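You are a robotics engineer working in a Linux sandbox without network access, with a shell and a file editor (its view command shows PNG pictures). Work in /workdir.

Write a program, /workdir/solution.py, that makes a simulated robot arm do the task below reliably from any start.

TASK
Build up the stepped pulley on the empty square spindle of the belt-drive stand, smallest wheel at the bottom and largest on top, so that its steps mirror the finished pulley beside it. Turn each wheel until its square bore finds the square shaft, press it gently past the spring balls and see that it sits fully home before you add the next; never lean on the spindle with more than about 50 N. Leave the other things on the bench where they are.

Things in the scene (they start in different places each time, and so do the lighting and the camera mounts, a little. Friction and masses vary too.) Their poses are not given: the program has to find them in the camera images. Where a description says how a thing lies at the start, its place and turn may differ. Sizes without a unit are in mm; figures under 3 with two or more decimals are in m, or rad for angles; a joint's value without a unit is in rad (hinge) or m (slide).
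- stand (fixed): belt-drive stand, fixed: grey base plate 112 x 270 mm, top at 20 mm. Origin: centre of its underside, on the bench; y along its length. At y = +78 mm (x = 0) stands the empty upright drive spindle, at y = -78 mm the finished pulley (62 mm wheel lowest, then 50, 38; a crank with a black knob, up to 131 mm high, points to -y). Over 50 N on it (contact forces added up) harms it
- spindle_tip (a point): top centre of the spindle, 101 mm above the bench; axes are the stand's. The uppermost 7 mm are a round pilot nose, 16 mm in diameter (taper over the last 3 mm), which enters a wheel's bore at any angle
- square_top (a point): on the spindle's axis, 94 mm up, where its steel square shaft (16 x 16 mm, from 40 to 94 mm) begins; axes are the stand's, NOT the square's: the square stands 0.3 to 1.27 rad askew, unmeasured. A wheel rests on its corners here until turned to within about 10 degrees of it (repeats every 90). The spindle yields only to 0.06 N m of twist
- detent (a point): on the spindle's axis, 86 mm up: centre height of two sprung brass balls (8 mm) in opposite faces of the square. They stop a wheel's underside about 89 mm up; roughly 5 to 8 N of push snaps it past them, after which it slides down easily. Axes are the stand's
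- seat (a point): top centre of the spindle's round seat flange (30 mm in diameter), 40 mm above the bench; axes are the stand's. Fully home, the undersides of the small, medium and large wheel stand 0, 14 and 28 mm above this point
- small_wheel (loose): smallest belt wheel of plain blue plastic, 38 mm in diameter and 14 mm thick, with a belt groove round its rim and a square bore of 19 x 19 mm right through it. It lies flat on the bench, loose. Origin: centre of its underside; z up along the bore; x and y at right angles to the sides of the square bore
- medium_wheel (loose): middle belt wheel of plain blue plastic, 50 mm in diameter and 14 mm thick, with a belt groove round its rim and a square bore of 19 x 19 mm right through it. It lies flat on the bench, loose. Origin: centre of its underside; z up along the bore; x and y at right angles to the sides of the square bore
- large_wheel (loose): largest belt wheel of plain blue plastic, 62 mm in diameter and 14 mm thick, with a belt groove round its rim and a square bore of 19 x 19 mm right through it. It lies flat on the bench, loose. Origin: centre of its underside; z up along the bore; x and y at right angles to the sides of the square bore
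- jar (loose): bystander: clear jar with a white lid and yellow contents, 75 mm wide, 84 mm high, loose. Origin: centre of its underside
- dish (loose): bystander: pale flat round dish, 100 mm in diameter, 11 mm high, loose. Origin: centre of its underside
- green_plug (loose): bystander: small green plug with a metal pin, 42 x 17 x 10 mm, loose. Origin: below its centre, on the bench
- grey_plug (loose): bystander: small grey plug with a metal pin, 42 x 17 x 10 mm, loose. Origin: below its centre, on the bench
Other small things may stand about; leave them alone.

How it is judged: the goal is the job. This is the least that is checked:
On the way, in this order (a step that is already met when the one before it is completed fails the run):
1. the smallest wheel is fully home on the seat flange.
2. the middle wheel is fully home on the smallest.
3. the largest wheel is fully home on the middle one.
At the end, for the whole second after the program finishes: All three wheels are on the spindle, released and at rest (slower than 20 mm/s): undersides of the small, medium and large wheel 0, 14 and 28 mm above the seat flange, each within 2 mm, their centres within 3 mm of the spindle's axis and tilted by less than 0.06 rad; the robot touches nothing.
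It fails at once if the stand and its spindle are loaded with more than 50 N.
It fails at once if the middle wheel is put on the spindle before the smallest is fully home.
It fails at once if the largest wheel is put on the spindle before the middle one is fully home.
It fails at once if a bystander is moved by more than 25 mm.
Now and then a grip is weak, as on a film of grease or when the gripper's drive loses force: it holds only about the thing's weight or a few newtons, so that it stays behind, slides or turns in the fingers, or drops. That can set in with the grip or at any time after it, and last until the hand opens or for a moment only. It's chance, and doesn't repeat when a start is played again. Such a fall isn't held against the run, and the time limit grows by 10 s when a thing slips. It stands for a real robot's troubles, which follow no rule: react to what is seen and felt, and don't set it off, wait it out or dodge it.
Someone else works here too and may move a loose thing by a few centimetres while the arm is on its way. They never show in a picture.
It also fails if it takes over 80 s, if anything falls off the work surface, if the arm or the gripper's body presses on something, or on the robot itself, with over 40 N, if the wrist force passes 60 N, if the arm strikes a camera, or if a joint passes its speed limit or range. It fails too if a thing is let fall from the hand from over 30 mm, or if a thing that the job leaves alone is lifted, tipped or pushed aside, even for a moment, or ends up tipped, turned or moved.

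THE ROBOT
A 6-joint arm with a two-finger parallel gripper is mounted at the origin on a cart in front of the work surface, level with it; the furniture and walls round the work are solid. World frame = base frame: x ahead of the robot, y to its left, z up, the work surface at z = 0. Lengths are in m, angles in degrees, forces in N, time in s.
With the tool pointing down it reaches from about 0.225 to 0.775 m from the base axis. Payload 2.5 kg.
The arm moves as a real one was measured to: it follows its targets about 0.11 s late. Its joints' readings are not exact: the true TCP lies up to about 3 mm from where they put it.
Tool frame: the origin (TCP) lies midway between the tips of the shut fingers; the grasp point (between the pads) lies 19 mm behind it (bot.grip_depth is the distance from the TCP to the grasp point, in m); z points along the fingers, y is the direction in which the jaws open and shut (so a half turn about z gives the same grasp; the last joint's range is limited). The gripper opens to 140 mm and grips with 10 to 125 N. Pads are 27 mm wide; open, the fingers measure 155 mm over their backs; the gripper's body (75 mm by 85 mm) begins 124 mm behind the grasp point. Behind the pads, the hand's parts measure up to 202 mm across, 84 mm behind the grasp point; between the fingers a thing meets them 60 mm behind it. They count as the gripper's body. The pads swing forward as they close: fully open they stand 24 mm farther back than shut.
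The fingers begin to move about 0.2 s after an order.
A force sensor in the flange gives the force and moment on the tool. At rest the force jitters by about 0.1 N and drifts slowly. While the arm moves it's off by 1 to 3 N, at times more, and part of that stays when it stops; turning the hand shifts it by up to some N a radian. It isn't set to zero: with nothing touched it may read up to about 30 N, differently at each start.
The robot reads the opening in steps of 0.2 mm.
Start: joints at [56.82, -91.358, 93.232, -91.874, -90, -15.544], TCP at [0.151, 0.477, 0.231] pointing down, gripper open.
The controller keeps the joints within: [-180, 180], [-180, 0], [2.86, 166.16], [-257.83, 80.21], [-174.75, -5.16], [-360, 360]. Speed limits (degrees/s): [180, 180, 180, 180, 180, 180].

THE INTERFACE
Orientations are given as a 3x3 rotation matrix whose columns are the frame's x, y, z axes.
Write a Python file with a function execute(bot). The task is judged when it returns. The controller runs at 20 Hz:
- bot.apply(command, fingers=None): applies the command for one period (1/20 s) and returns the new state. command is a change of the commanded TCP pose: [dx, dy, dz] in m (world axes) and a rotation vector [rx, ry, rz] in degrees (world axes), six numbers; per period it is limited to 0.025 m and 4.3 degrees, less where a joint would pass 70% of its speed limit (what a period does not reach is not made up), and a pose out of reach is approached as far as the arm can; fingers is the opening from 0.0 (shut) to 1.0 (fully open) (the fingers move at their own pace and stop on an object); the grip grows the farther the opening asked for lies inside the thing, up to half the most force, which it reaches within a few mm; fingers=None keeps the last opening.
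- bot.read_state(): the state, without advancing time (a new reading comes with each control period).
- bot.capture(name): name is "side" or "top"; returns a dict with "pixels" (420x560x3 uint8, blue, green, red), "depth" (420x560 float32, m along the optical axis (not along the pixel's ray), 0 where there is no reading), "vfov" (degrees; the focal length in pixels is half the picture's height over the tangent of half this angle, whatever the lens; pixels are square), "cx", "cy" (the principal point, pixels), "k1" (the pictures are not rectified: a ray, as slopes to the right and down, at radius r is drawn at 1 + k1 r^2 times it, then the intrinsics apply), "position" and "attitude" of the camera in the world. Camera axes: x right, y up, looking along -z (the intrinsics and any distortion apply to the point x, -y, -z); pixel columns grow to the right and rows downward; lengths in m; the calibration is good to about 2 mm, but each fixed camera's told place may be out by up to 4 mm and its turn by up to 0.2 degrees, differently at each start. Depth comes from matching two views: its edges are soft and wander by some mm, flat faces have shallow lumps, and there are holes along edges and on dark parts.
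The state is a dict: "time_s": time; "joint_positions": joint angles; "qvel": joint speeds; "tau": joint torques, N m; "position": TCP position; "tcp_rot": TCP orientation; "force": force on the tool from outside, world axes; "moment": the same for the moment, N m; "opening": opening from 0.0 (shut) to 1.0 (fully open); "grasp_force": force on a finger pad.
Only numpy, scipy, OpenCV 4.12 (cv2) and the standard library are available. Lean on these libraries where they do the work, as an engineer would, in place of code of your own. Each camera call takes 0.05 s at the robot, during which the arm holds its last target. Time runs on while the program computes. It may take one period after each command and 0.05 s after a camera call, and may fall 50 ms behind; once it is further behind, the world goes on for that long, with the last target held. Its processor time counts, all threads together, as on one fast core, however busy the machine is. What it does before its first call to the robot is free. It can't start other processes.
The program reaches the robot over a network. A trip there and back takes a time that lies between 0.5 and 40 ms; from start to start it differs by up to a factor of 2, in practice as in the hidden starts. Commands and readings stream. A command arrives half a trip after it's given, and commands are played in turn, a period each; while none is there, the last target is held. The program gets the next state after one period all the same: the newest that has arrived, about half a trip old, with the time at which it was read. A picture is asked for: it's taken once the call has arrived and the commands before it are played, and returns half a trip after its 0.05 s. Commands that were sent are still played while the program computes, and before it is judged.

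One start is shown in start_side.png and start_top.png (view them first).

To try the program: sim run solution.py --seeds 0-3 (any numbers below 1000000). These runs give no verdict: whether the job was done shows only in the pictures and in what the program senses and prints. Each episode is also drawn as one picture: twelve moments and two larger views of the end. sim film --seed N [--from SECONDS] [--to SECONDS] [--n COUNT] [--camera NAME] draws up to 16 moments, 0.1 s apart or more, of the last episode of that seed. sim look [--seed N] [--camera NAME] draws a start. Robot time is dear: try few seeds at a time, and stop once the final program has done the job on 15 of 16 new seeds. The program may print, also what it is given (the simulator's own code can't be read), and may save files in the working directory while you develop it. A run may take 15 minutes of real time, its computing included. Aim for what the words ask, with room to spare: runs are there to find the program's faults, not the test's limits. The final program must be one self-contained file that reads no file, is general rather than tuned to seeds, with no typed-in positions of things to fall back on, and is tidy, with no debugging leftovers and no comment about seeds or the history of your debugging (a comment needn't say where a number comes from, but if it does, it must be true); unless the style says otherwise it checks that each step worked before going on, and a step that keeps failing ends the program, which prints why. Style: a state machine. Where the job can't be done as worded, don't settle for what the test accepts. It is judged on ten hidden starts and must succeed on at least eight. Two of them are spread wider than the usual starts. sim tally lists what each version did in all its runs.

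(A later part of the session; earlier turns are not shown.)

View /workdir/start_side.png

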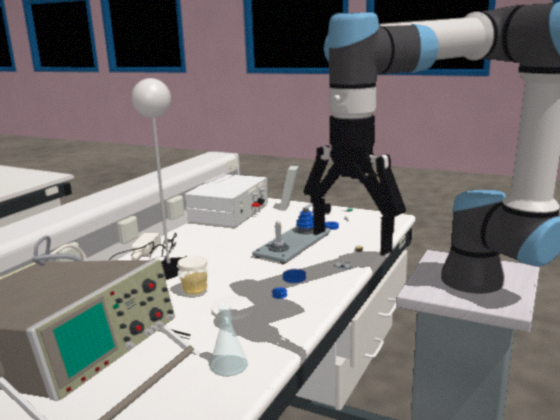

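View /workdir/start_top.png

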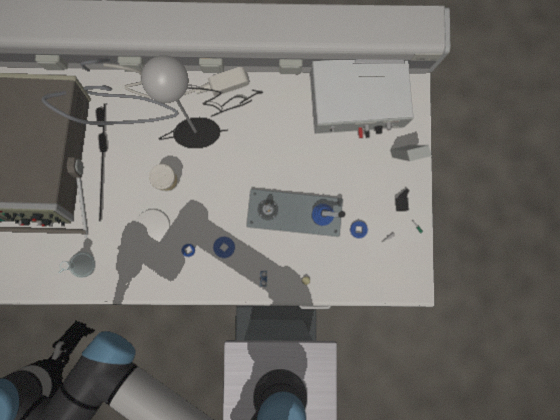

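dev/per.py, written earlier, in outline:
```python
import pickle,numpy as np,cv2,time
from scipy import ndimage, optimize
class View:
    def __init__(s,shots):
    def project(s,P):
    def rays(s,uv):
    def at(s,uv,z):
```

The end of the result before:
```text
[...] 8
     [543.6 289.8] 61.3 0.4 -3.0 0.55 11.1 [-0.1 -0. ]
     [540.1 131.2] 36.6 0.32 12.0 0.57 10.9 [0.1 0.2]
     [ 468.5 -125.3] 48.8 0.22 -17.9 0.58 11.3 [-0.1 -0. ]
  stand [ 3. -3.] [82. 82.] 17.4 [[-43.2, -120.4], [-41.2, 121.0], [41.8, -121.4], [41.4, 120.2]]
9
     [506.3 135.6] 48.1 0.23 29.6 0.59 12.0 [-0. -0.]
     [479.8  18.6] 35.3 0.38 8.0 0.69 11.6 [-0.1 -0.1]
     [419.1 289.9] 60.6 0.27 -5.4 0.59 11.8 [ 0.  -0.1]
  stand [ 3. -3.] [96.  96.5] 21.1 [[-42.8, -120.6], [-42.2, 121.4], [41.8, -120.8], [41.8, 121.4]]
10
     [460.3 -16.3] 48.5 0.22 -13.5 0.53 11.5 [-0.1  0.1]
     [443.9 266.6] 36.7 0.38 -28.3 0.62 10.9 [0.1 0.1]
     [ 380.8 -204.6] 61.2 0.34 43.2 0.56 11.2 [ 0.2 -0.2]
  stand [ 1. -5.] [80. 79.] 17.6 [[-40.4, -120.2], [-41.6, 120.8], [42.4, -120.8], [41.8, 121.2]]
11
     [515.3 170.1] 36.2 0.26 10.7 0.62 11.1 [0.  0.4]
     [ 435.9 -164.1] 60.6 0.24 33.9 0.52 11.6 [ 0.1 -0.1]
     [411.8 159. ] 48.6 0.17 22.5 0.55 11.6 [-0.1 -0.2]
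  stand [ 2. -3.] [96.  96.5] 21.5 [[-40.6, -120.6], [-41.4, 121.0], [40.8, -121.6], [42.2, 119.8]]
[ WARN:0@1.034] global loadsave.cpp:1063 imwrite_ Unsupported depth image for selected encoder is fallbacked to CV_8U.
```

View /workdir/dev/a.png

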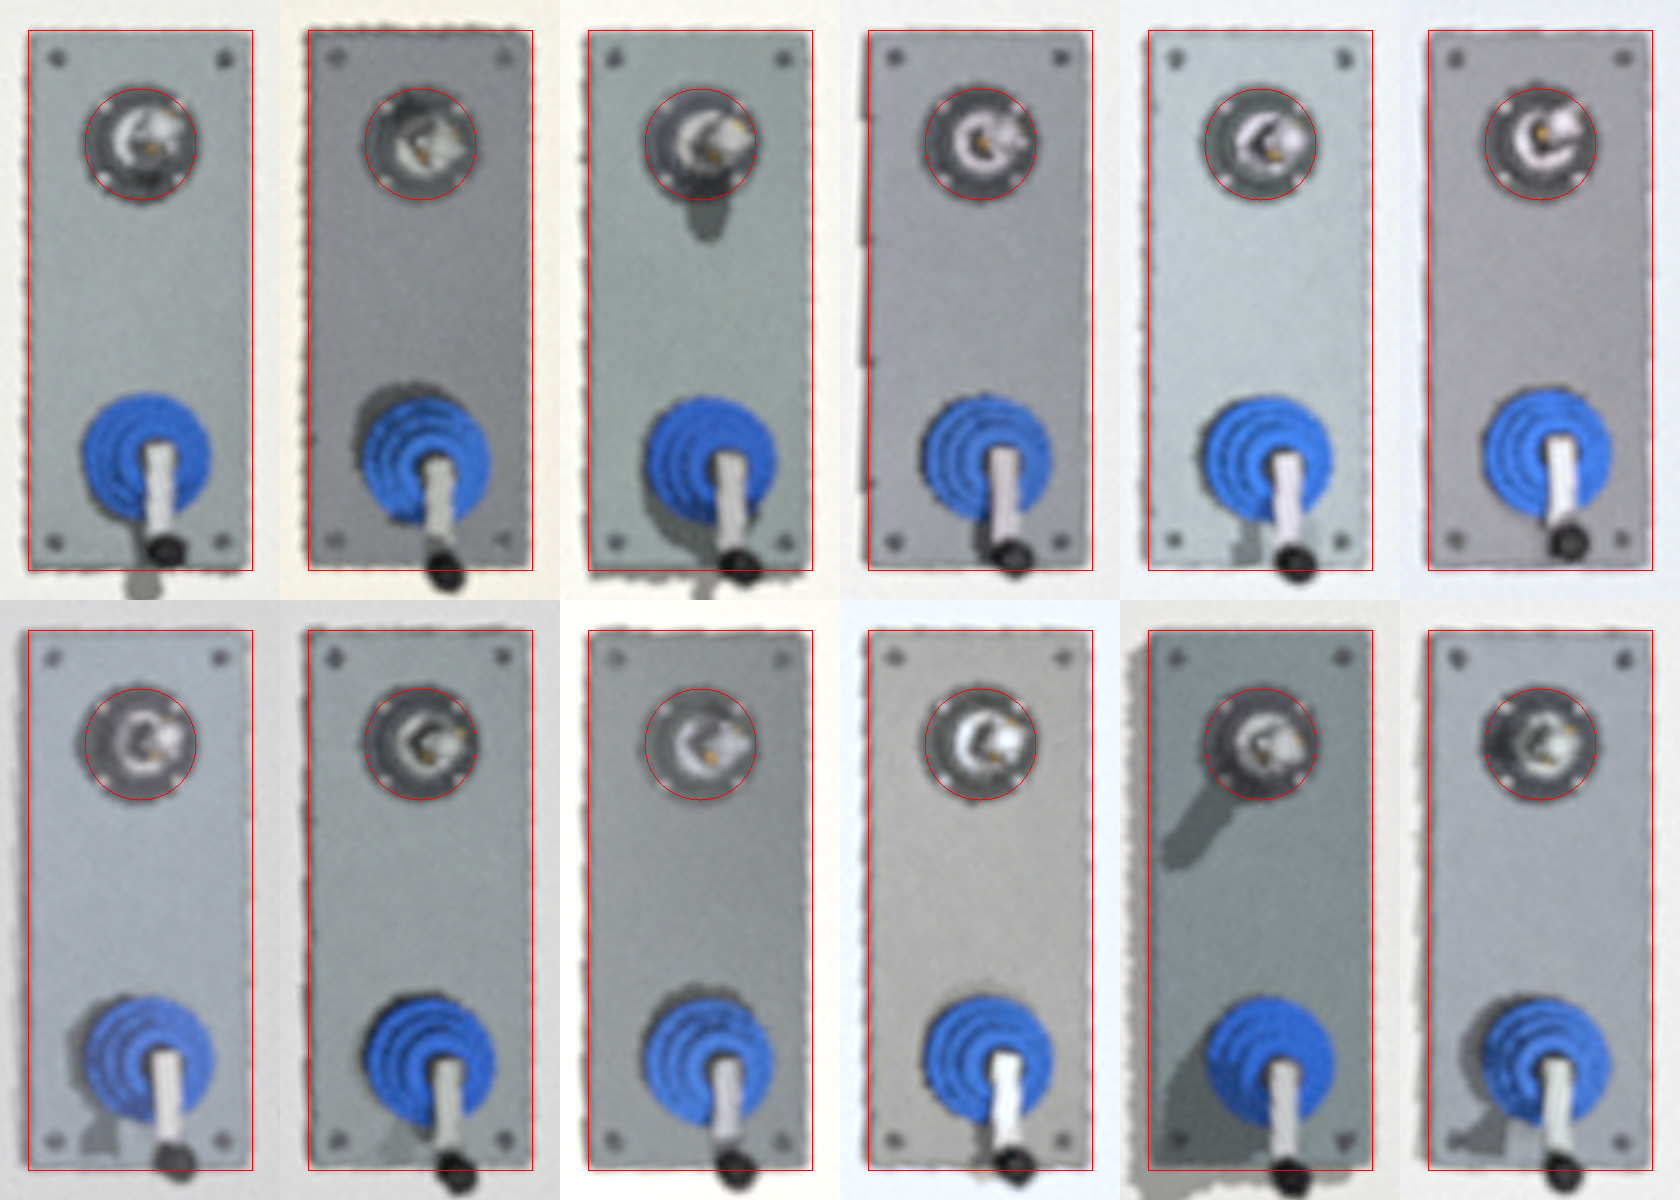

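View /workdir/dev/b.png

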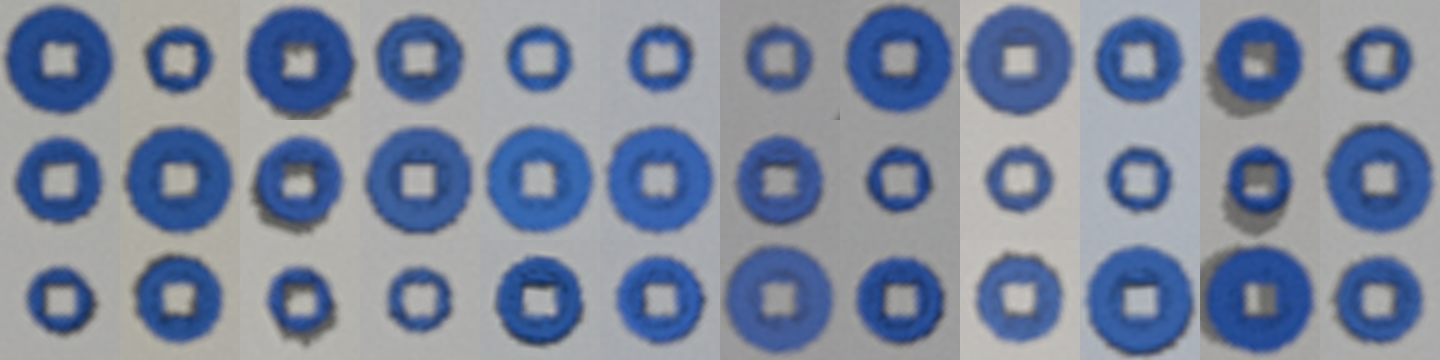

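```bash
cd /workdir; cat > dev/vision.py <<'E'
import cv2
import numpy as np

DIAMETERS = (0.038, 0.050, 0.062)
THICK = 0.014
PLATE_TOP = 0.020
PLATE_HALF = np.array([0.056, 0.135])
SPINDLE_Y = 0.078
SCREWS = np.array([[x, y] for x in (-0.042, 0.042) for y in (-0.121, 0.121)])
def unit(deg):
    a = np.radians(deg)
    return np.stack([np.cos(a), np.sin(a)], -1)
def at_height(xy, z):
    xy = np.asarray(xy, float)
    return np.concatenate([xy, np.full(xy.shape[:-1] + (1,), z)], -1)
def grid(*axes):
    return np.stack(np.meshgrid(*axes, indexing="ij"), -1)
from per import View
def scene(v):
    uv=grid(np.arange(420),np.arange(560))[...,::-1]
    P=v.o+v.rays(uv)*v.depth[...,None]; H=np.where(v.depth>0,P[...,2],0).astype(np.float32)
    H-=np.median(H[200:290,200:400])
    b,g,r=v.img.transpose(2,0,1); blue=(b-r)/(b+r+10); ch=b-r
    N,l,st,ce=cv2.connectedComponentsWithStats((blue>.18).astype(np.uint8)); W=[]
    for i in range(1,N):
        p=v.at(ce[i],.007)
        if st[i,4]>40 and p[0]>.2 and abs(p[1])<.6:
            if np.median(H[l==i])>.04: pul=v.at(ce[i],.055)[:2]
            else:
                c=p[:2];A=np.arange(48)*7.5; r=np.arange(0,.040,.0005)
                for it in range(2):
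                    S=v.sample(ch,at_height(c+unit(A)[:,None]*r[:,None],.007))
                    bg=np.median(S[:,-4:]); al=(S-bg)/(np.median(S.max(1))-bg)
                    last=np.minimum(len(r)-1-(al>.5)[:,::-1].argmax(1),len(r)-2); k=np.arange(48)
                    ro=r[last]+.0005*(al[k,last]-.5)/(al[k,last]-al[k,last+1])
                    sol=np.linalg.lstsq(np.c_[unit(A),np.ones(48)],ro,rcond=None)[0]; c=c+sol[:2]
                hole=np.clip(1-al[:,r<.0145],0,1).sum(1); m=(hole*np.exp(4j*np.radians(A))).mean()
                W.append((sol[2]*2,c,np.degrees(np.angle(-m))/4))
    A=np.arange(0,360,2.); g=grid(np.linspace(-.045,.045,7),np.linspace(.05,.2,10)).reshape(-1,2)
    pts=pul+unit(A)[:,None]*g[:,1:]+unit(A+90)[:,None]*g[:,:1]
    a0=A[np.minimum(abs(v.sample(H,at_height(pts,.02))-.02),.02).mean(1).argmin()]
    dots=cv2.GaussianBlur(cv2.morphologyEx(v.img.mean(2),cv2.MORPH_BLACKHAT,np.ones((5,5),np.uint8)),(0,0),.8)
    q=np.r_[pul+.075*unit(a0),a0]
    for s in(1,.2):
        gg=q+s*grid(np.arange(-8,9)*.001,np.arange(-8,9)*.001,np.arange(-12,13)*.5).reshape(-1,3)
        pts=gg[:,None,:2]+unit(gg[:,2])[:,None]*SCREWS[:,1:]+unit(gg[:,2]-90)[:,None]*SCREWS[:,:1]
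        q=gg[np.sqrt(np.maximum(v.sample(dots,at_height(pts,.02)),0)).sum(1).argmax()]
    return q[:2]+.078*unit(q[2]),q[2],sorted(W,key=lambda w:w[0])
class Arm:
    def __init__(s,bot):
        s.bot=bot; s.s=bot.read_state(); s.p=s.s['position'].copy(); R=s.s['tcp_rot']; s.yaw=np.degrees(np.arctan2(R[1,0],R[0,0])); s.log=[]; s.tag=''; s.w=.14
    def step(s,d=(0,0,0),dy=0,w=None):
        if w is not None: s.w=w
        s.s=s.bot.apply(np.r_[d,0,0,dy],s.w/.14); s.p=s.p+d; s.yaw+=dy; s.log.append((s.tag,s.p.copy(),s.yaw,s.w,s.s))
    def wait(s,n,w=None):
        for _ in range(n): s.step(w=w)
    def go(s,p,yaw=None,w=None,v=.4):
        d=np.array(p)-s.p; dy=0 if yaw is None else yaw-s.yaw
        n=int(max(np.linalg.norm(d)/v*1.5*20,abs(dy)/80*1.5*20,np.sqrt(6*np.linalg.norm(d)/1.5)*20))+1
        t=np.linspace(0,1,n+1)
        for k in np.diff(t*t*(3-2*t)): s.step(d*k,dy*k,w)
    def touch(s,u,v,dist,thr):
        u=np.array(u,float); s.wait(4); f0=s.s['force'].copy()
        for _ in range(int(dist/v*20)):
            s.step(u*v/20)
            if -(s.s['force']-f0)@u>thr: return True
        return False
E
cat > dev/e1.py <<'E'
import sys,pickle; sys.path.insert(0,'/workdir/dev')
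from vision import *
def execute(bot):
    sp,sa,W=scene(View([bot.capture('top') for _ in range(3)])); print(sp,sa,W)
    a=Arm(bot)
    try:
        a.tag='go'; a.go([*sp,.125],90,0); a.wait(10); a.go([*sp,.108])
        a.tag='tip'; print(a.touch([0,0,-1],.005,.014,3)); a.wait(6); a.tag='up'; a.go([*sp,.11]); a.wait(15,.042); a.go([*sp,.065])
        c=sp.copy()
        for yaw in(90,0):
            a.tag='turn'; a.go([*c,.065],yaw); u=np.r_[unit(yaw+90),0]; h=[]
            for sg in(1,-1):
                a.tag=f'sw{yaw}_{sg}'; a.touch(u*sg,.010,.03,3); h.append(a.s['position'][:2]); a.wait(6)
            c=c+u[:2]*((np.mean(h,0)-c)@u[:2]); print(c-sp,np.linalg.norm(h[0]-h[1])); a.go([*c,.065])
        a.tag='pinch'
        for w in np.r_[np.linspace(.042,.028,5),np.arange(.028,.012,-.0005)]:
            a.step(w=w)
            if a.s['grasp_force']>4: break
        a.wait(6); a.wait(10,.06)
        a.tag='go2'; a.go([*c,.13]); D,wc,wa=W[0]; wc=wc+c-sp
        a.go([*wc,.13],wa,.07); a.go([*wc,.012]); a.tag='bench'; a.touch([0,0,-1],.008,.02,3); a.wait(5); z=a.s['position'][2]; a.go([*wc,z+.004])
        a.tag='grip'; a.wait(20,.03); a.tag='go3'; a.go([*wc,.125]); a.go([*c,.125]); a.go([*c,.108])
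        a.tag='nose'; a.touch([0,0,-1],.008,.03,3); a.wait(8)
        pickle.dump([bot.capture('side'),bot.capture('top')],open('/workdir/dev/e1c.pkl','wb'))
        a.tag='twist'; f0=a.log[[l[0] for l in a.log].index('nose')+3][4]['force']
        for i in range(120):
            f=a.s['force']-f0
            a.step(np.array([0,0,np.clip((f[2]-3)*.00005,-.0004,.0004)]),1.0)
            if a.p[2]<.092: break
        a.tag='press'; a.touch([0,0,-1],.010,.06,14); a.wait(6); a.tag='open'; a.wait(15,.07); a.go([*c,.13])
    finally: pickle.dump(a.log,open('/workdir/dev/e1.pkl','wb'))
E
cat > dev/show.py <<'E'
import pickle,sys,numpy as np
np.set_printoptions(precision=2,suppress=True,linewidth=200)
L=pickle.load(open(sys.argv[1],'rb')); last=None
for i,(t,p,y,w,s) in enumerate(L):
    if t!=last: f0=s['force'];m0=s['moment']; last=t
    if t in sys.argv[2:]: print(t,f"{s['time_s']:.2f}",p*1e3,(s['position']-p)*1e3,f"{y:.1f} w{w*1e3:.1f}/{s['opening']*140:.1f} g{s['grasp_force']:.1f}",s['force']-f0,((s['moment']-m0)*1e3).round())
E
sim run dev/e1.py --seeds 0; python3 dev/show.py dev/e1.pkl go tip sw90_1 sw90_-1 pinch
```

```text
seed 0: stopped at 27.57 s: the force at the wrist passed 60 N (27.57 s)
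  peaks (forces smoothed over 0.04 s; joint_speed as a share of its limit): {'wrist_N': 60.11, 'joint_speed': 0.49}
  printed:
    [0.62586725 0.12763733] 78.7 [(np.float64(0.03639677487793444), array([0.4257414 , 0.22580478]), np.float64(-44.65250316642712)), (np.float64(0.04826511075752871), array([0.48298693, 0.0235352 ]), np.float64(-6.0968973903296)), (np.float64(0.06052771380221844), array([ 0.5175084 , -0.16953331]), np.float64(-10.259263391177786))]
    True
    [-0.01227431  0.        ] 0.00014079053297187257
    [-0.01227431  0.01103755] 4.014927615908829e-05
seed 0 drawn, picture: /workdir/pics/film_13_0.png
1 run
go 0.23 [152.18 476.   231.05] [-0.67  0.5   0.15] 72.4 w0.0/139.9 g0.0 [0. 0. 0.] [0. 0. 0.]
go 0.28 [154.21 474.51 230.59] [-2.49  1.84  0.57] 72.5 w0.0/139.9 g0.0 [-0.51 -0.13  0.4 ] [27. 49. -2.]
go 0.33 [157.53 472.07 229.85] [-4.97  3.66  1.12] 72.6 w0.0/139.9 g0.0 [-1.18 -0.13  0.66] [39. 91.  0.]
go 0.38 [162.06 468.73 228.83] [-7.64  5.64  1.72] 72.8 w0.0/139.9 g0.0 [-1.58  0.83  0.8 ] [69. 93. -9.]
go 0.42 [167.75 464.55 227.56] [-10.33   7.6    2.29] 73.0 w0.0/132.1 g0.0 [-1.71  0.64 -0.06] [ 86.  89. -10.]
go 0.47 [174.54 459.56 226.04] [-12.89   9.53   2.89] 73.2 w0.0/119.7 g0.0 [-0.8   0.56 -1.27] [ 87.  72. -14.]
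go 0.53 [182.35 453.81 224.29] [-15.33  11.36   3.45] 73.5 w0.0/107.2 g0.0 [-1.52  0.65 -0.94] [ 79. 101.  -3.]
go 0.57 [191.13 447.36 222.32] [-17.64  13.09   3.98] 73.8 w0.0/94.8 g0.0 [-1.76  1.74 -1.61] [100.  81. -11.]
go 0.62 [200.82 440.23 220.16] [-19.79  14.74   4.47] 74.2 w0.0/82.2 g0.0 [-1.85  0.58 -0.17] [ 60.  90. -14.]
go 0.68 [211.35 432.49 217.8 ] [-21.81  16.27   4.94] 74.6 w0.0/69.7 g0.0 [-2.55  1.12 -0.24] [71. 95. -3.]
go 0.72 [222.66 424.17 215.27] [-23.68  17.7    5.36] 75.0 w0.0/57.3 g0.0 [-1.64  0.08 -0.24] [ 76.  72. -11.]
go 0.78 [234.69 415.32 212.57] [-25.42  19.03   5.76] 75.5 w0.0/44.8 g0.0 [-2.74  0.87  0.33] [73. 89. -5.]
go 0.82 [247.38 405.99 209.73] [-27.01  20.27   6.14] 75.9 w0.0/32.2 g0.0 [-2.02  0.31  0.21] [50. 77. -9.]
go 0.88 [260.66 396.22 206.76] [-28.47  21.4    6.47] 76.4 w0.0/19.8 g0.0 [-1.84  0.91 -0.15] [ 75.  83. -16.]
go 0.93 [274.47 386.06 203.67] [-29.77  22.42   6.77] 76.9 w0.0/7.3 g0.0 [-1.39  0.32 -0.76] [48. 54. -3.]
go 0.97 [288.75 375.56 200.47] [-30.96  23.35   7.05] 77.5 w0.0/0.3 g0.0 [-2.29  0.52 -0.05] [58. 60.  1.]
go 1.02 [303.44 364.76 197.18] [-32.    24.17   7.29] 78.0 w0.0/0.0 g0.0 [ 0.24  1.28 -0.03] [ 50.  46. -13.]
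go 1.07 [318.47 353.71 193.82] [-32.9   24.88   7.49] 78.6 w0.0/0.0 g0.0 [-2.26  1.04  0.06] [34. 70.  2.]
go 1.12 [333.78 342.45 190.39] [-33.67  25.5    7.67] 79.1 w0.0/0.0 g0.0 [-1.75  0.97  0.19] [ 55.  48. -16.]
go 1.18 [349.31 331.03 186.91] [-34.29  26.     7.79] 79.7 w0.0/0.0 g0.0 [-1.55 -0.19 -0.06] [ 43.  54. -10.]
go 1.23 [364.99 319.49 183.4 ] [-34.75  26.42   7.98] 80.3 w0.0/0.0 g0.0 [-1.64 -0.03  0.09] [12. 52.  5.]
go 1.27 [380.77 307.89 179.87] [-35.12  26.68   8.03] 80.9 w0.0/0.0 g0.0 [-2.44  0.26  0.46] [34. 65. -2.]
go 1.32 [396.58 296.26 176.33] [-35.35  26.85   8.07] 81.5 w0.0/0.0 g0.0 [-2.75  0.2   0.04] [22. 53.  3.]
go 1.38 [412.36 284.66 172.8 ] [-35.42  26.91   8.11] 82.1 w0.0/0.0 g0.0 [-2.21  1.14 -1.27] [19. 45.  2.]
go 1.43 [428.04 273.12 169.29] [-35.35  26.85   8.1 ] 82.6 w0.0/0.0 g0.0 [-1.87  0.34 -0.91] [38. 41. -7.]
go 1.48 [443.57 261.7  165.81] [-35.15  26.7    8.07] 83.2 w0.0/0.0 g0.0 [-2.66  0.56 -0.17] [24. 52. -2.]
go 1.52 [458.88 250.44 162.38] [-34.8   26.42   8.  ] 83.8 w0.0/0.0 g0.0 [-2.93  0.56  0.57] [14. 40.  1.]
go 1.57 [473.91 239.39 159.02] [-34.33  26.05   7.9 ] 84.4 w0.0/0.0 g0.0 [-2.68  0.66  0.2 ] [28. 44. -4.]
go 1.62 [488.6  228.59 155.73] [-33.69  25.54   7.77] 84.9 w0.0/0.0 g0.0 [-2.23  1.24  0.87] [36. 25. -7.]
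go 1.68 [502.88 218.09 152.53] [-32.93  24.94   7.59] 85.4 w0.0/0.0 g0.0 [-3.01 -0.19  0.09] [17. 42. -1.]
go 1.73 [516.69 207.93 149.44] [-32.02  24.22   7.38] 85.9 w0.0/0.0 g0.0 [-2.36  1.09 -0.57] [22. 23. -5.]
go 1.77 [529.97 198.16 146.47] [-30.98  23.4    7.15] 86.4 w0.0/0.0 g0.0 [-2.85  1.05 -0.09] [ 2. 24. -8.]
go 1.82 [542.66 188.83 143.63] [-29.79  22.46   6.86] 86.9 w0.0/0.0 g0.0 [-2.38  0.28  0.41] [ 1. 22. -8.]
go 1.88 [554.69 179.99 140.93] [-28.45  21.42   6.56] 87.4 w0.0/0.0 g0.0 [-2.49  0.22 -0.29] [ 8.  8. -2.]
go 1.93 [566.   171.67 138.4 ] [-26.98  20.28   6.21] 87.8 w0.0/0.0 g0.0 [-1.48  0.5  -0.42] [10.  6. -3.]
go 1.98 [576.53 163.92 136.04] [-25.37  19.04   5.82] 88.2 w0.0/0.0 g0.0 [-2.58 -0.37  0.04] [ 16.  12. -12.]
go 2.02 [586.22 156.8  133.88] [-23.61  17.67   5.39] 88.5 w0.0/0.0 g0.0 [-2.14  0.7  -0.95] [  6.  -6. -15.]
go 2.08 [595.   150.34 131.91] [-21.71  16.21   4.94] 88.9 w0.0/0.0 g0.0 [-3.15 -0.09 -0.17] [-2. 33.  3.]
go 2.12 [602.82 144.59 130.16] [-19.67  14.66   4.45] 89.1 w0.0/0.0 g0.0 [-3.68  0.13 -0.69] [-9.  9. -1.]
go 2.17 [609.6  139.6  128.64] [-17.49  12.99   3.92] 89.4 w0.0/0.0 g0.0 [-3.66  0.09 -0.22] [2. 0. 1.]
go 2.23 [615.29 135.42 127.37] [-15.17  11.23   3.37] 89.6 w0.0/0.0 g0.0 [-3.82 -0.27  0.08] [-20.  14.  -0.]
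go 2.27 [619.82 132.08 126.35] [-12.73   9.36   2.77] 89.8 w0.0/0.0 g0.0 [-3.45  0.5   0.23] [-14.  29.  -2.]
go 2.33 [623.14 129.64 125.61] [-10.12   7.4    2.17] 89.9 w0.0/0.0 g0.0 [-2.79 -0.22 -0.26] [-24. -19.   6.]
go 2.38 [625.17 128.15 125.16] [-7.36  5.33  1.51] 90.0 w0.0/0.0 g0.0 [-3.8  -0.45 -0.42] [-21.  -3.   3.]
go 2.42 [625.87 127.64 125.  ] [-4.46  3.16  0.84] 90.0 w0.0/0.0 g0.0 [-3.15 -0.11 -0.25] [-28. -12.   8.]
go 2.48 [625.87 127.64 125.  ] [-2.11  1.4   0.36] 90.0 w0.0/0.0 g0.0 [-3.13 -0.22 -0.55] [-19.  -7.  -2.]
go 2.52 [625.87 127.64 125.  ] [-0.88  0.52  0.05] 90.0 w0.0/0.0 g0.0 [-3.34 -0.39 -0.24] [-9. 28. -5.]
go 2.58 [625.87 127.64 125.  ] [-0.37  0.16 -0.07] 90.0 w0.0/0.0 g0.0 [-3.15 -0.11 -0.02] [20. 58.  1.]
go 2.62 [625.87 127.64 125.  ] [-0.15  0.03 -0.07] 90.0 w0.0/0.0 g0.0 [-3.1  -0.15 -0.17] [46. 61.  3.]
go 2.67 [625.87 127.64 125.  ] [-0.07 -0.01 -0.05] 90.0 w0.0/0.0 g0.0 [-3.22  0.37 -0.2 ] [40. 63.  2.]
go 2.73 [625.87 127.64 125.  ] [-0.03 -0.01 -0.04] 90.0 w0.0/0.0 g0.0 [-3.42  0.22 -0.6 ] [51. 72.  4.]
go 2.77 [625.87 127.64 125.  ] [-0.02 -0.   -0.02] 90.0 w0.0/0.0 g0.0 [-3.29 -0.08 -0.43] [40. 72.  0.]
go 2.83 [625.87 127.64 125.  ] [-0.01 -0.   -0.02] 90.0 w0.0/0.0 g0.0 [-3.3   0.13 -0.28] [39. 78.  9.]
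go 2.88 [625.87 127.64 125.  ] [-0.   -0.01 -0.  ] 90.0 w0.0/0.0 g0.0 [-3.28  0.11 -0.47] [39. 68. 11.]
go 2.92 [625.87 127.64 125.  ] [-0.01 -0.01 -0.  ] 90.0 w0.0/0.0 g0.0 [-3.01  0.08 -0.31] [42. 65.  1.]
go 2.98 [625.87 127.64 123.74] [-0.01 -0.01  1.24] 90.0 w0.0/0.0 g0.0 [-3.51 -0.02 -0.05] [48. 72.  8.]
go 3.02 [625.87 127.64 120.59] [ 0.06 -0.    4.06] 90.0 w0.0/0.0 g0.0 [-3.19  0.07  0.33] [45. 76.  5.]
go 3.08 [625.87 127.64 116.5 ] [0.15 0.01 6.87] 90.0 w0.0/0.0 g0.0 [-2.66  0.43  0.52] [45. 51. -9.]
go 3.12 [625.87 127.64 112.41] [0.16 0.   8.36] 90.0 w0.0/0.0 g0.0 [-3.17  0.05 -0.06] [26. 64. 15.]
go 3.17 [625.87 127.64 109.26] [ 0.14 -0.01  8.07] 90.0 w0.0/0.0 g0.0 [-3.68  0.09  0.02] [40. 84. -1.]
go 3.23 [625.87 127.64 108.  ] [ 0.03 -0.    5.68] 90.0 w0.0/0.0 g0.0 [-3.44 -0.43  0.56] [44. 91.  5.]
tip 3.27 [625.87 127.64 108.  ] [-0.1  -0.01  2.74] 90.0 w0.0/0.0 g0.0 [0. 0. 0.] [0. 0. 0.]
tip 3.33 [625.87 127.64 108.  ] [-0.13  0.    1.08] 90.0 w0.0/0.0 g0.0 [ 0.08 -0.5  -0.41] [-10.  -9.  -3.]
tip 3.38 [625.87 127.64 108.  ] [-0.13 -0.01  0.33] 90.0 w0.0/0.0 g0.0 [-0.39 -0.7  -0.06] [-19.  -5.  -1.]
tip 3.42 [625.87 127.64 108.  ] [-0.08 -0.01  0.09] 90.0 w0.0/0.0 g0.0 [-0.21 -0.56  0.09] [-19.  -3.   0.]
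tip 3.48 [625.87 127.64 107.75] [-0.04 -0.02  0.27] 90.0 w0.0/0.0 g0.0 [-0.3  -0.36  0.45] [-5.  7. -1.]
tip 3.52 [625.87 127.64 107.5 ] [-0.01 -0.    0.44] 90.0 w0.0/0.0 g0.0 [-0.21 -0.19  0.13] [-4.  7. -7.]
tip 3.58 [625.87 127.64 107.25] [0.01 0.   0.52] 90.0 w0.0/0.0 g0.0 [-0.64 -0.2   0.19] [-6.  2.  1.]
tip 3.62 [625.87 127.64 107.  ] [ 0.01 -0.    0.57] 90.0 w0.0/0.0 g0.0 [-0.43 -0.4  -0.01] [-17.  -6. -13.]
tip 3.67 [625.87 127.64 106.75] [-0.01 -0.    0.55] 90.0 w0.0/0.0 g0.0 [-0.44 -0.01 -0.06] [-15.  -2. -14.]
tip 3.73 [625.87 127.64 106.5 ] [ 0.   -0.    0.56] 90.0 w0.0/0.0 g0.0 [-0.74 -0.44 -0.1 ] [-10. -10.   1.]
tip 3.77 [625.87 127.64 106.25] [-0.01  0.    0.57] 90.0 w0.0/0.0 g0.0 [-0.34 -0.4  -0.08] [-5. -1.  3.]
tip 3.83 [625.87 127.64 106.  ] [-0.01  0.    0.56] 90.0 w0.0/0.0 g0.0 [-0.46 -0.55  0.01] [-19. -11.  -3.]
tip 3.88 [625.87 127.64 105.75] [-0.01 -0.    0.57] 90.0 w0.0/0.0 g0.0 [-0.17 -0.65 -0.01] [-24.  -2.  -0.]
tip 3.92 [625.87 127.64 105.5 ] [-0.   -0.01  0.57] 90.0 w0.0/0.0 g0.0 [-0.46 -0.33 -0.04] [-8. -1. -3.]
tip 3.98 [625.87 127.64 105.25] [-0.   -0.01  0.56] 90.0 w0.0/0.0 g0.0 [-0.19 -0.48  0.24] [-25.  -1.   1.]
tip 4.03 [625.87 127.64 105.  ] [-0.01 -0.    0.56] 90.0 w0.0/0.0 g0.0 [-0.39  0.01  0.24] [ 12.   4. -12.]
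tip 4.08 [625.87 127.64 104.75] [-0.01  0.    0.56] 90.0 w0.0/0.0 g0.0 [-0.41  0.06  0.36] [ -0.  -0. -14.]
tip 4.12 [625.87 127.64 104.5 ] [-0.    0.    0.57] 90.0 w0.0/0.0 g0.0 [-0.21 -0.27  0.33] [-11. -12.  -3.]
tip 4.17 [625.87 127.64 104.25] [-0.01 -0.    0.56] 90.0 w0.0/0.0 g0.0 [-0.22  0.11  0.31] [  8. -11.  -7.]
tip 4.22 [625.87 127.64 104.  ] [-0.01 -0.    0.56] 90.0 w0.0/0.0 g0.0 [ 0.23 -0.17  0.3 ] [ -2. -19.  -5.]
tip 4.28 [625.87 127.64 103.75] [-0.   -0.    0.58] 90.0 w0.0/0.0 g0.0 [ 0.35 -0.07  0.38] [ -3. -24.   0.]
tip 4.33 [625.87 127.64 103.5 ] [-0.01  0.    0.57] 90.0 w0.0/0.0 g0.0 [-0.1  -0.12 -0.38] [ -1. -15.  -1.]
tip 4.38 [625.87 127.64 103.25] [-0.01  0.    0.57] 90.0 w0.0/0.0 g0.0 [ 0.05 -0.16 -0.12] [-13. -11.  -8.]
tip 4.42 [625.87 127.64 103.  ] [-0.   -0.01  0.56] 90.0 w0.0/0.0 g0.0 [-0.08 -0.06 -0.23] [ -6. -19. -10.]
tip 4.47 [625.87 127.64 102.75] [-0.   -0.01  0.57] 90.0 w0.0/0.0 g0.0 [ 0.21  0.14 -0.29] [ -9. -22.  -1.]
tip 4.53 [625.87 127.64 102.5 ] [-0.01 -0.01  0.57] 90.0 w0.0/0.0 g0.0 [ 0.04 -0.08  0.24] [-16. -16.  -8.]
tip 4.58 [625.87 127.64 102.25] [-0.01 -0.    0.56] 90.0 w0.0/0.0 g0.0 [ 0.05 -0.26 -0.07] [-19. -18.  -5.]
tip 4.62 [625.87 127.64 102.  ] [0.02 0.   0.6 ] 90.0 w0.0/0.0 g1.7 [-1.21 -0.57  3.6 ] [ -8. 315.   4.]
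tip 4.67 [625.87 127.64 102.  ] [0.07 0.   0.57] 90.0 w0.0/0.0 g2.8 [-2.32 -0.24  5.44] [-37. 713.  -3.]
tip 4.72 [625.87 127.64 102.  ] [ 0.09 -0.01  0.55] 90.0 w0.0/0.0 g3.3 [-2.5  -0.38  6.58] [-56. 886.  -0.]
tip 4.78 [625.87 127.64 102.  ] [0.09 0.   0.54] 90.0 w0.0/0.0 g3.3 [-3.   -0.68  6.9 ] [-68. 921.  -3.]
tip 4.83 [625.87 127.64 102.  ] [ 0.09 -0.    0.54] 90.0 w0.0/0.0 g3.3 [-3.12 -0.44  6.72] [-72. 942.   6.]
tip 4.88 [625.87 127.64 102.  ] [0.09 0.   0.54] 90.0 w0.0/0.0 g3.3 [-2.92 -0.6   6.78] [-78. 950.  -5.]
tip 4.92 [625.87 127.64 102.  ] [0.08 0.   0.54] 90.0 w0.0/0.0 g3.3 [-3.02 -0.67  6.68] [-70. 949.   9.]
sw90_1 6.42 [625.87 127.64  65.  ] [-0.22 -0.02  1.41] 90.0 w42.0/42.0 g0.0 [0. 0. 0.] [0. 0. 0.]
sw90_1 6.47 [625.87 127.64  65.  ] [-0.19 -0.01  0.46] 90.0 w42.0/42.0 g0.0 [0.22 0.71 1.1 ] [  9. -10.  -4.]
sw90_1 6.53 [625.87 127.64  65.  ] [-0.12 -0.01  0.11] 90.0 w42.0/42.0 g0.0 [0.26 0.06 0.73] [ 0. -0. -1.]
sw90_1 6.58 [625.87 127.64  65.  ] [-0.06  0.    0.02] 90.0 w42.0/42.0 g0.0 [0.29 0.15 0.9 ] [2. 7. 1.]
sw90_1 6.62 [625.37 127.64  65.  ] [ 0.46 -0.01  0.01] 90.0 w42.0/42.0 g0.0 [0.11 0.21 1.19] [ 5. -2. -1.]
sw90_1 6.67 [624.87 127.64  65.  ] [ 0.83 -0.01 -0.  ] 90.0 w42.0/42.0 g0.0 [0.37 0.41 1.31] [  6. -12.   2.]
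sw90_1 6.72 [624.37 127.64  65.  ] [ 1.01 -0.01 -0.01] 90.0 w42.0/42.0 g0.0 [0.94 0.34 1.03] [ 13. -16. -12.]
sw90_1 6.78 [623.87 127.64  65.  ] [ 1.08 -0.01 -0.01] 90.0 w42.0/42.0 g0.0 [0.29 0.21 0.82] [10. -3. -1.]
sw90_1 6.83 [623.37 127.64  65.  ] [ 1.1   0.   -0.02] 90.0 w42.0/42.0 g0.0 [0.5 0.5 0.8] [ 8.  4. -8.]
sw90_1 6.88 [622.87 127.64  65.  ] [ 1.11 -0.   -0.01] 90.0 w42.0/42.0 g0.0 [0.16 0.52 0.63] [17.  4.  0.]
sw90_1 6.92 [622.37 127.64  65.  ] [ 1.12 -0.01 -0.01] 90.0 w42.0/42.0 g0.0 [0.23 0.96 0.79] [12. -3. -5.]
sw90_1 6.97 [621.87 127.64  65.  ] [ 1.12 -0.01 -0.01] 90.0 w42.0/42.0 g0.0 [0.25 0.64 0.95] [16. 13. -3.]
sw90_1 7.03 [621.37 127.64  65.  ] [ 1.12 -0.01 -0.  ] 90.0 w42.0/42.0 g0.0 [0.5  0.17 0.21] [ -2. -15.  -3.]
sw90_1 7.08 [620.87 127.64  65.  ] [ 1.13  0.01 -0.  ] 90.0 w42.0/42.0 g0.0 [0.38 0.39 0.7 ] [ 7.  9. -1.]
sw90_1 7.12 [620.37 127.64  65.  ] [ 1.12 -0.   -0.  ] 90.0 w42.0/42.0 g0.0 [0.13 0.34 0.99] [13. -0. -8.]
sw90_1 7.17 [619.87 127.64  65.  ] [ 1.13 -0.01 -0.  ] 90.0 w42.0/42.0 g0.0 [0.3  0.83 0.7 ] [10. -5. -3.]
sw90_1 7.22 [619.37 127.64  65.  ] [ 1.13  0.01 -0.01] 90.0 w42.0/42.0 g0.0 [0.7  0.67 0.7 ] [  8. -11.  -2.]
sw90_1 7.28 [618.87 127.64  65.  ] [ 1.12 -0.   -0.  ] 90.0 w42.0/42.0 g0.0 [1.15 0.58 0.19] [  9. -25.  -7.]
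sw90_1 7.33 [618.37 127.64  65.  ] [ 1.12 -0.01 -0.  ] 90.0 w42.0/42.0 g0.0 [1.17 0.2  0.5 ] [-12. -29.  -6.]
sw90_1 7.38 [617.87 127.64  65.  ] [ 1.12 -0.   -0.  ] 90.0 w42.0/42.0 g0.0 [1.4  0.17 0.46] [-8. -8. -2.]
sw90_1 7.42 [617.37 127.64  65.  ] [ 1.12  0.   -0.  ] 90.0 w42.0/42.0 g0.0 [0.75 0.08 0.03] [-13. -25.  -5.]
sw90_1 7.47 [616.87 127.64  65.  ] [ 1.12 -0.01 -0.01] 90.0 w42.0/42.0 g0.0 [ 1.38 -0.08  0.08] [-18. -38.  -2.]
sw90_1 7.53 [616.37 127.64  65.  ] [ 1.12 -0.   -0.01] 90.0 w42.0/42.0 g0.0 [1.47 0.23 0.46] [ -5. -44.  -4.]
sw90_1 7.58 [615.87 127.64  65.  ] [1.13 0.   0.01] 90.0 w42.0/42.0 g0.0 [1.4  0.53 0.42] [ -0. -34.  -6.]
sw90_1 7.62 [615.37 127.64  65.  ] [ 1.13 -0.01  0.01] 90.0 w42.0/42.0 g0.0 [ 1.32  0.59 -0.11] [ 11. -42.  -6.]
sw90_1 7.67 [614.87 127.64  65.  ] [1.12 0.   0.  ] 90.0 w42.0/42.0 g0.0 [1.22 0.61 0.47] [  9. -38.  -8.]
sw90_1 7.72 [614.37 127.64  65.  ] [ 1.12 -0.01 -0.  ] 90.0 w42.0/42.0 g0.0 [1.11 0.53 0.16] [ 11. -50.  -9.]
sw90_1 7.78 [613.87 127.64  65.  ] [ 1.13 -0.01  0.  ] 90.0 w42.0/42.0 g0.0 [1.46 0.91 0.31] [ 12. -40.  -6.]
sw90_1 7.83 [613.37 127.64  65.  ] [ 1.12 -0.   -0.01] 90.0 w42.0/42.0 g0.0 [1.27 0.51 0.31] [  7. -37.  -3.]
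sw90_1 7.88 [612.87 127.64  65.  ] [ 1.13 -0.    0.  ] 90.0 w42.0/42.0 g0.0 [1.51 0.75 0.43] [ 12. -36.  -4.]
sw90_1 7.92 [612.37 127.64  65.  ] [ 1.3  -0.    0.05] 90.0 w42.0/42.0 g1.9 [ 5.19  0.74 -1.57] [   49. -1229.   -21.]
sw90_1 7.97 [612.37 127.64  65.  ] [ 1.09 -0.01  0.09] 90.0 w42.0/42.0 g3.6 [ 8.17  0.57 -3.84] [  126. -2293.    -6.]
sw90_1 8.03 [612.37 127.64  65.  ] [0.96 0.   0.1 ] 90.0 w42.0/42.0 g4.6 [10.48  0.69 -4.88] [  182. -2913.   -16.]
sw90_1 8.07 [612.37 127.64  65.  ] [ 0.92 -0.02  0.1 ] 90.0 w42.0/42.0 g5.0 [11.6   1.38 -5.25] [  216. -3153.   -21.]
sw90_1 8.12 [612.37 127.64  65.  ] [ 0.91 -0.01  0.1 ] 90.0 w42.0/42.0 g5.1 [11.51  1.24 -5.28] [  230. -3233.   -14.]
sw90_1 8.18 [612.37 127.64  65.  ] [ 0.91 -0.02  0.1 ] 90.0 w42.0/42.0 g5.1 [11.86  1.34 -5.18] [  232. -3263.   -12.]
sw90_1 8.22 [612.37 127.64  65.  ] [ 0.9  -0.01  0.09] 90.0 w42.0/42.0 g5.2 [11.8   0.99 -5.05] [  242. -3275.   -14.]
sw90_-1 8.28 [612.37 127.64  65.  ] [ 0.9  -0.02  0.09] 90.0 w42.0/42.0 g5.2 [0. 0. 0.] [0. 0. 0.]
sw90_-1 8.32 [612.37 127.64  65.  ] [ 0.9  -0.02  0.09] 90.0 w42.0/42.0 g5.2 [-0.23 -0.53  0.17] [8. 7. 4.]
sw90_-1 8.38 [612.37 127.64  65.  ] [ 0.89 -0.01  0.09] 90.0 w42.0/42.0 g5.2 [-0.05 -0.05 -0.31] [10.  7.  2.]
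sw90_-1 8.43 [612.37 127.64  65.  ] [ 0.9  -0.02  0.09] 90.0 w42.0/42.0 g5.2 [-0.08 -0.2   0.05] [15.  9. -2.]
sw90_-1 8.47 [612.87 127.64  65.  ] [ 0.4  -0.02  0.09] 90.0 w42.0/42.0 g5.1 [-0.31 -0.23  0.46] [ 6. 30.  1.]
sw90_-1 8.53 [613.37 127.64  65.  ] [-0.01 -0.02  0.08] 90.0 w42.0/42.0 g4.4 [-2.03 -0.24  0.92] [-28. 463.   4.]
sw90_-1 8.57 [613.87 127.64  65.  ] [-0.34 -0.01  0.05] 90.0 w42.0/42.0 g3.1 [-4.49 -0.5   2.46] [ -55. 1282.    9.]
sw90_-1 8.62 [613.87 127.64  65.  ] [-0.15 -0.01  0.02] 90.0 w42.0/42.0 g1.6 [-7.39 -0.96  4.1 ] [-125. 2204.   13.]
sw90_-1 8.68 [613.87 127.64  65.  ] [-0.02 -0.    0.  ] 90.0 w42.0/42.0 g0.7 [-9.51 -0.91  5.31] [-158. 2783.   19.]
sw90_-1 8.72 [613.87 127.64  65.  ] [0.01 0.   0.  ] 90.0 w42.0/42.0 g0.4 [-9.92 -0.84  5.78] [-179. 2996.   18.]
sw90_-1 8.78 [613.87 127.64  65.  ] [0.03 0.01 0.01] 90.0 w42.0/42.0 g0.3 [-9.84 -0.99  5.7 ] [-195. 3059.   12.]
sw90_-1 8.82 [613.87 127.64  65.  ] [0.04 0.01 0.01] 90.0 w42.0/42.0 g0.3 [-10.47  -0.95   5.86] [-194. 3086.    8.]
sw90_-1 8.88 [613.87 127.64  65.  ] [0.04 0.01 0.  ] 90.0 w42.0/42.0 g0.2 [-10.41  -1.18   5.56] [-200. 3087.   15.]
sw90_-1 8.93 [613.59 127.64  65.  ] [0.31 0.01 0.01] 90.0 w42.0/42.0 g0.3 [-10.38  -0.96   6.08] [-198. 3081.    7.]
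pinch 13.12 [613.59 138.67  65.  ] [ 0.01 -0.26 -0.01] -0.0 w42.0/42.0 g0.8 [0. 0. 0.] [0. 0. 0.]
pinch 13.18 [613.59 138.67  65.  ] [ 0.01 -0.24 -0.  ] -0.0 w38.5/42.0 g0.8 [-0.07  0.05 -0.17] [-15.   8.   1.]
pinch 13.22 [613.59 138.67  65.  ] [ 0.   -0.24 -0.01] -0.0 w35.0/42.0 g0.8 [-0.28 -0.25  0.09] [-2. 12. -6.]
pinch 13.28 [613.59 138.67  65.  ] [ 0.01 -0.24  0.  ] -0.0 w31.5/42.0 g0.7 [-0.01  0.02 -0.25] [ -1.  15. -13.]
pinch 13.32 [613.59 138.67  65.  ] [ 0.01 -0.23  0.  ] -0.0 w28.0/42.0 g0.7 [-0.23 -0.08 -0.22] [-3. 17. -1.]
pinch 13.38 [613.59 138.67  65.  ] [ 0.08 -1.16  0.13] -0.0 w28.0/39.0 g4.9 [-2.43 -8.78  2.96] [-2884.   782.  -140.]
pinch 13.43 [613.59 138.67  65.  ] [ 0.2  -2.3   0.32] -0.0 w28.0/35.7 g8.8 [ -4.17 -15.89   5.16] [-5368.  1069.  -231.]
pinch 13.47 [613.59 138.67  65.  ] [ 0.42 -3.45  0.49] -0.0 w28.0/32.2 g12.4 [ -3.32 -23.75   5.39] [-7743.   680.  -283.]
pinch 13.53 [613.59 138.67  65.  ] [ 0.75 -4.6   0.65] -0.0 w28.0/28.9 g16.0 [ -0.85 -30.62   5.7 ] [-10019.      4.   -333.]
pinch 13.57 [613.59 138.67  65.  ] [ 0.88 -4.8   0.64] -0.0 w28.0/28.7 g15.5 [ -0.32 -29.04   5.56] [-9561.  -136.  -315.]
pinch 13.62 [613.59 138.67  65.  ] [ 0.93 -4.81  0.65] -0.0 w28.0/28.6 g15.4 [ -0.24 -28.77   5.6 ] [-9473.  -190.  -309.]
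pinch 13.68 [613.59 138.67  65.  ] [ 0.94 -4.8   0.64] -0.0 w28.0/28.6 g15.3 [ -0.17 -28.45   5.61] [-9441.  -215.  -307.]
pinch 13.72 [613.59 138.67  65.  ] [ 0.94 -4.81  0.63] -0.0 w60.0/28.6 g15.3 [ -0.5  -28.81   5.63] [-9442.  -225.  -309.]
pinch 13.78 [613.59 138.67  65.  ] [ 0.95 -4.8   0.64] -0.0 w60.0/28.6 g15.3 [ -0.14 -28.53   5.55] [-9434.  -231.  -306.]
pinch 13.82 [613.59 138.67  65.  ] [ 0.95 -4.81  0.64] -0.0 w60.0/28.6 g15.3 [  0.01 -28.53   5.74] [-9434.  -238.  -303.]
pinch 13.88 [613.59 138.67  65.  ] [ 0.96 -4.81  0.64] -0.0 w60.0/28.6 g15.3 [ -0.1  -28.53   5.75] [-9439.  -238.  -306.]
pinch 13.93 [613.59 138.67  65.  ] [ 0.78 -3.01  0.42] -0.0 w60.0/36.5 g0.0 [-0.78  1.28  0.4 ] [605.  -3.  17.]
pinch 13.97 [613.59 138.67  65.  ] [ 0.2  -0.73  0.11] -0.0 w60.0/49.0 g0.0 [-2.01  2.22  1.12] [584.  86.  20.]
pinch 14.03 [613.59 138.67  65.  ] [ 0.05 -0.25  0.03] -0.0 w60.0/59.1 g0.0 [-0.91  1.93  0.23] [516.  35.  23.]
pinch 14.07 [613.59 138.67  65.  ] [ 0.01 -0.11  0.01] -0.0 w60.0/59.9 g0.0 [-0.75  1.94  0.19] [513.  31.  22.]
pinch 14.12 [613.59 138.67  65.  ] [ 0.   -0.04 -0.  ] -0.0 w60.0/59.9 g0.0 [-0.99  1.98  0.2 ] [510.  30.  28.]
pinch 14.18 [613.59 138.67  65.  ] [-0.   -0.02 -0.  ] -0.0 w60.0/59.9 g0.0 [-1.    2.09  0.24] [501.  33.  29.]
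```

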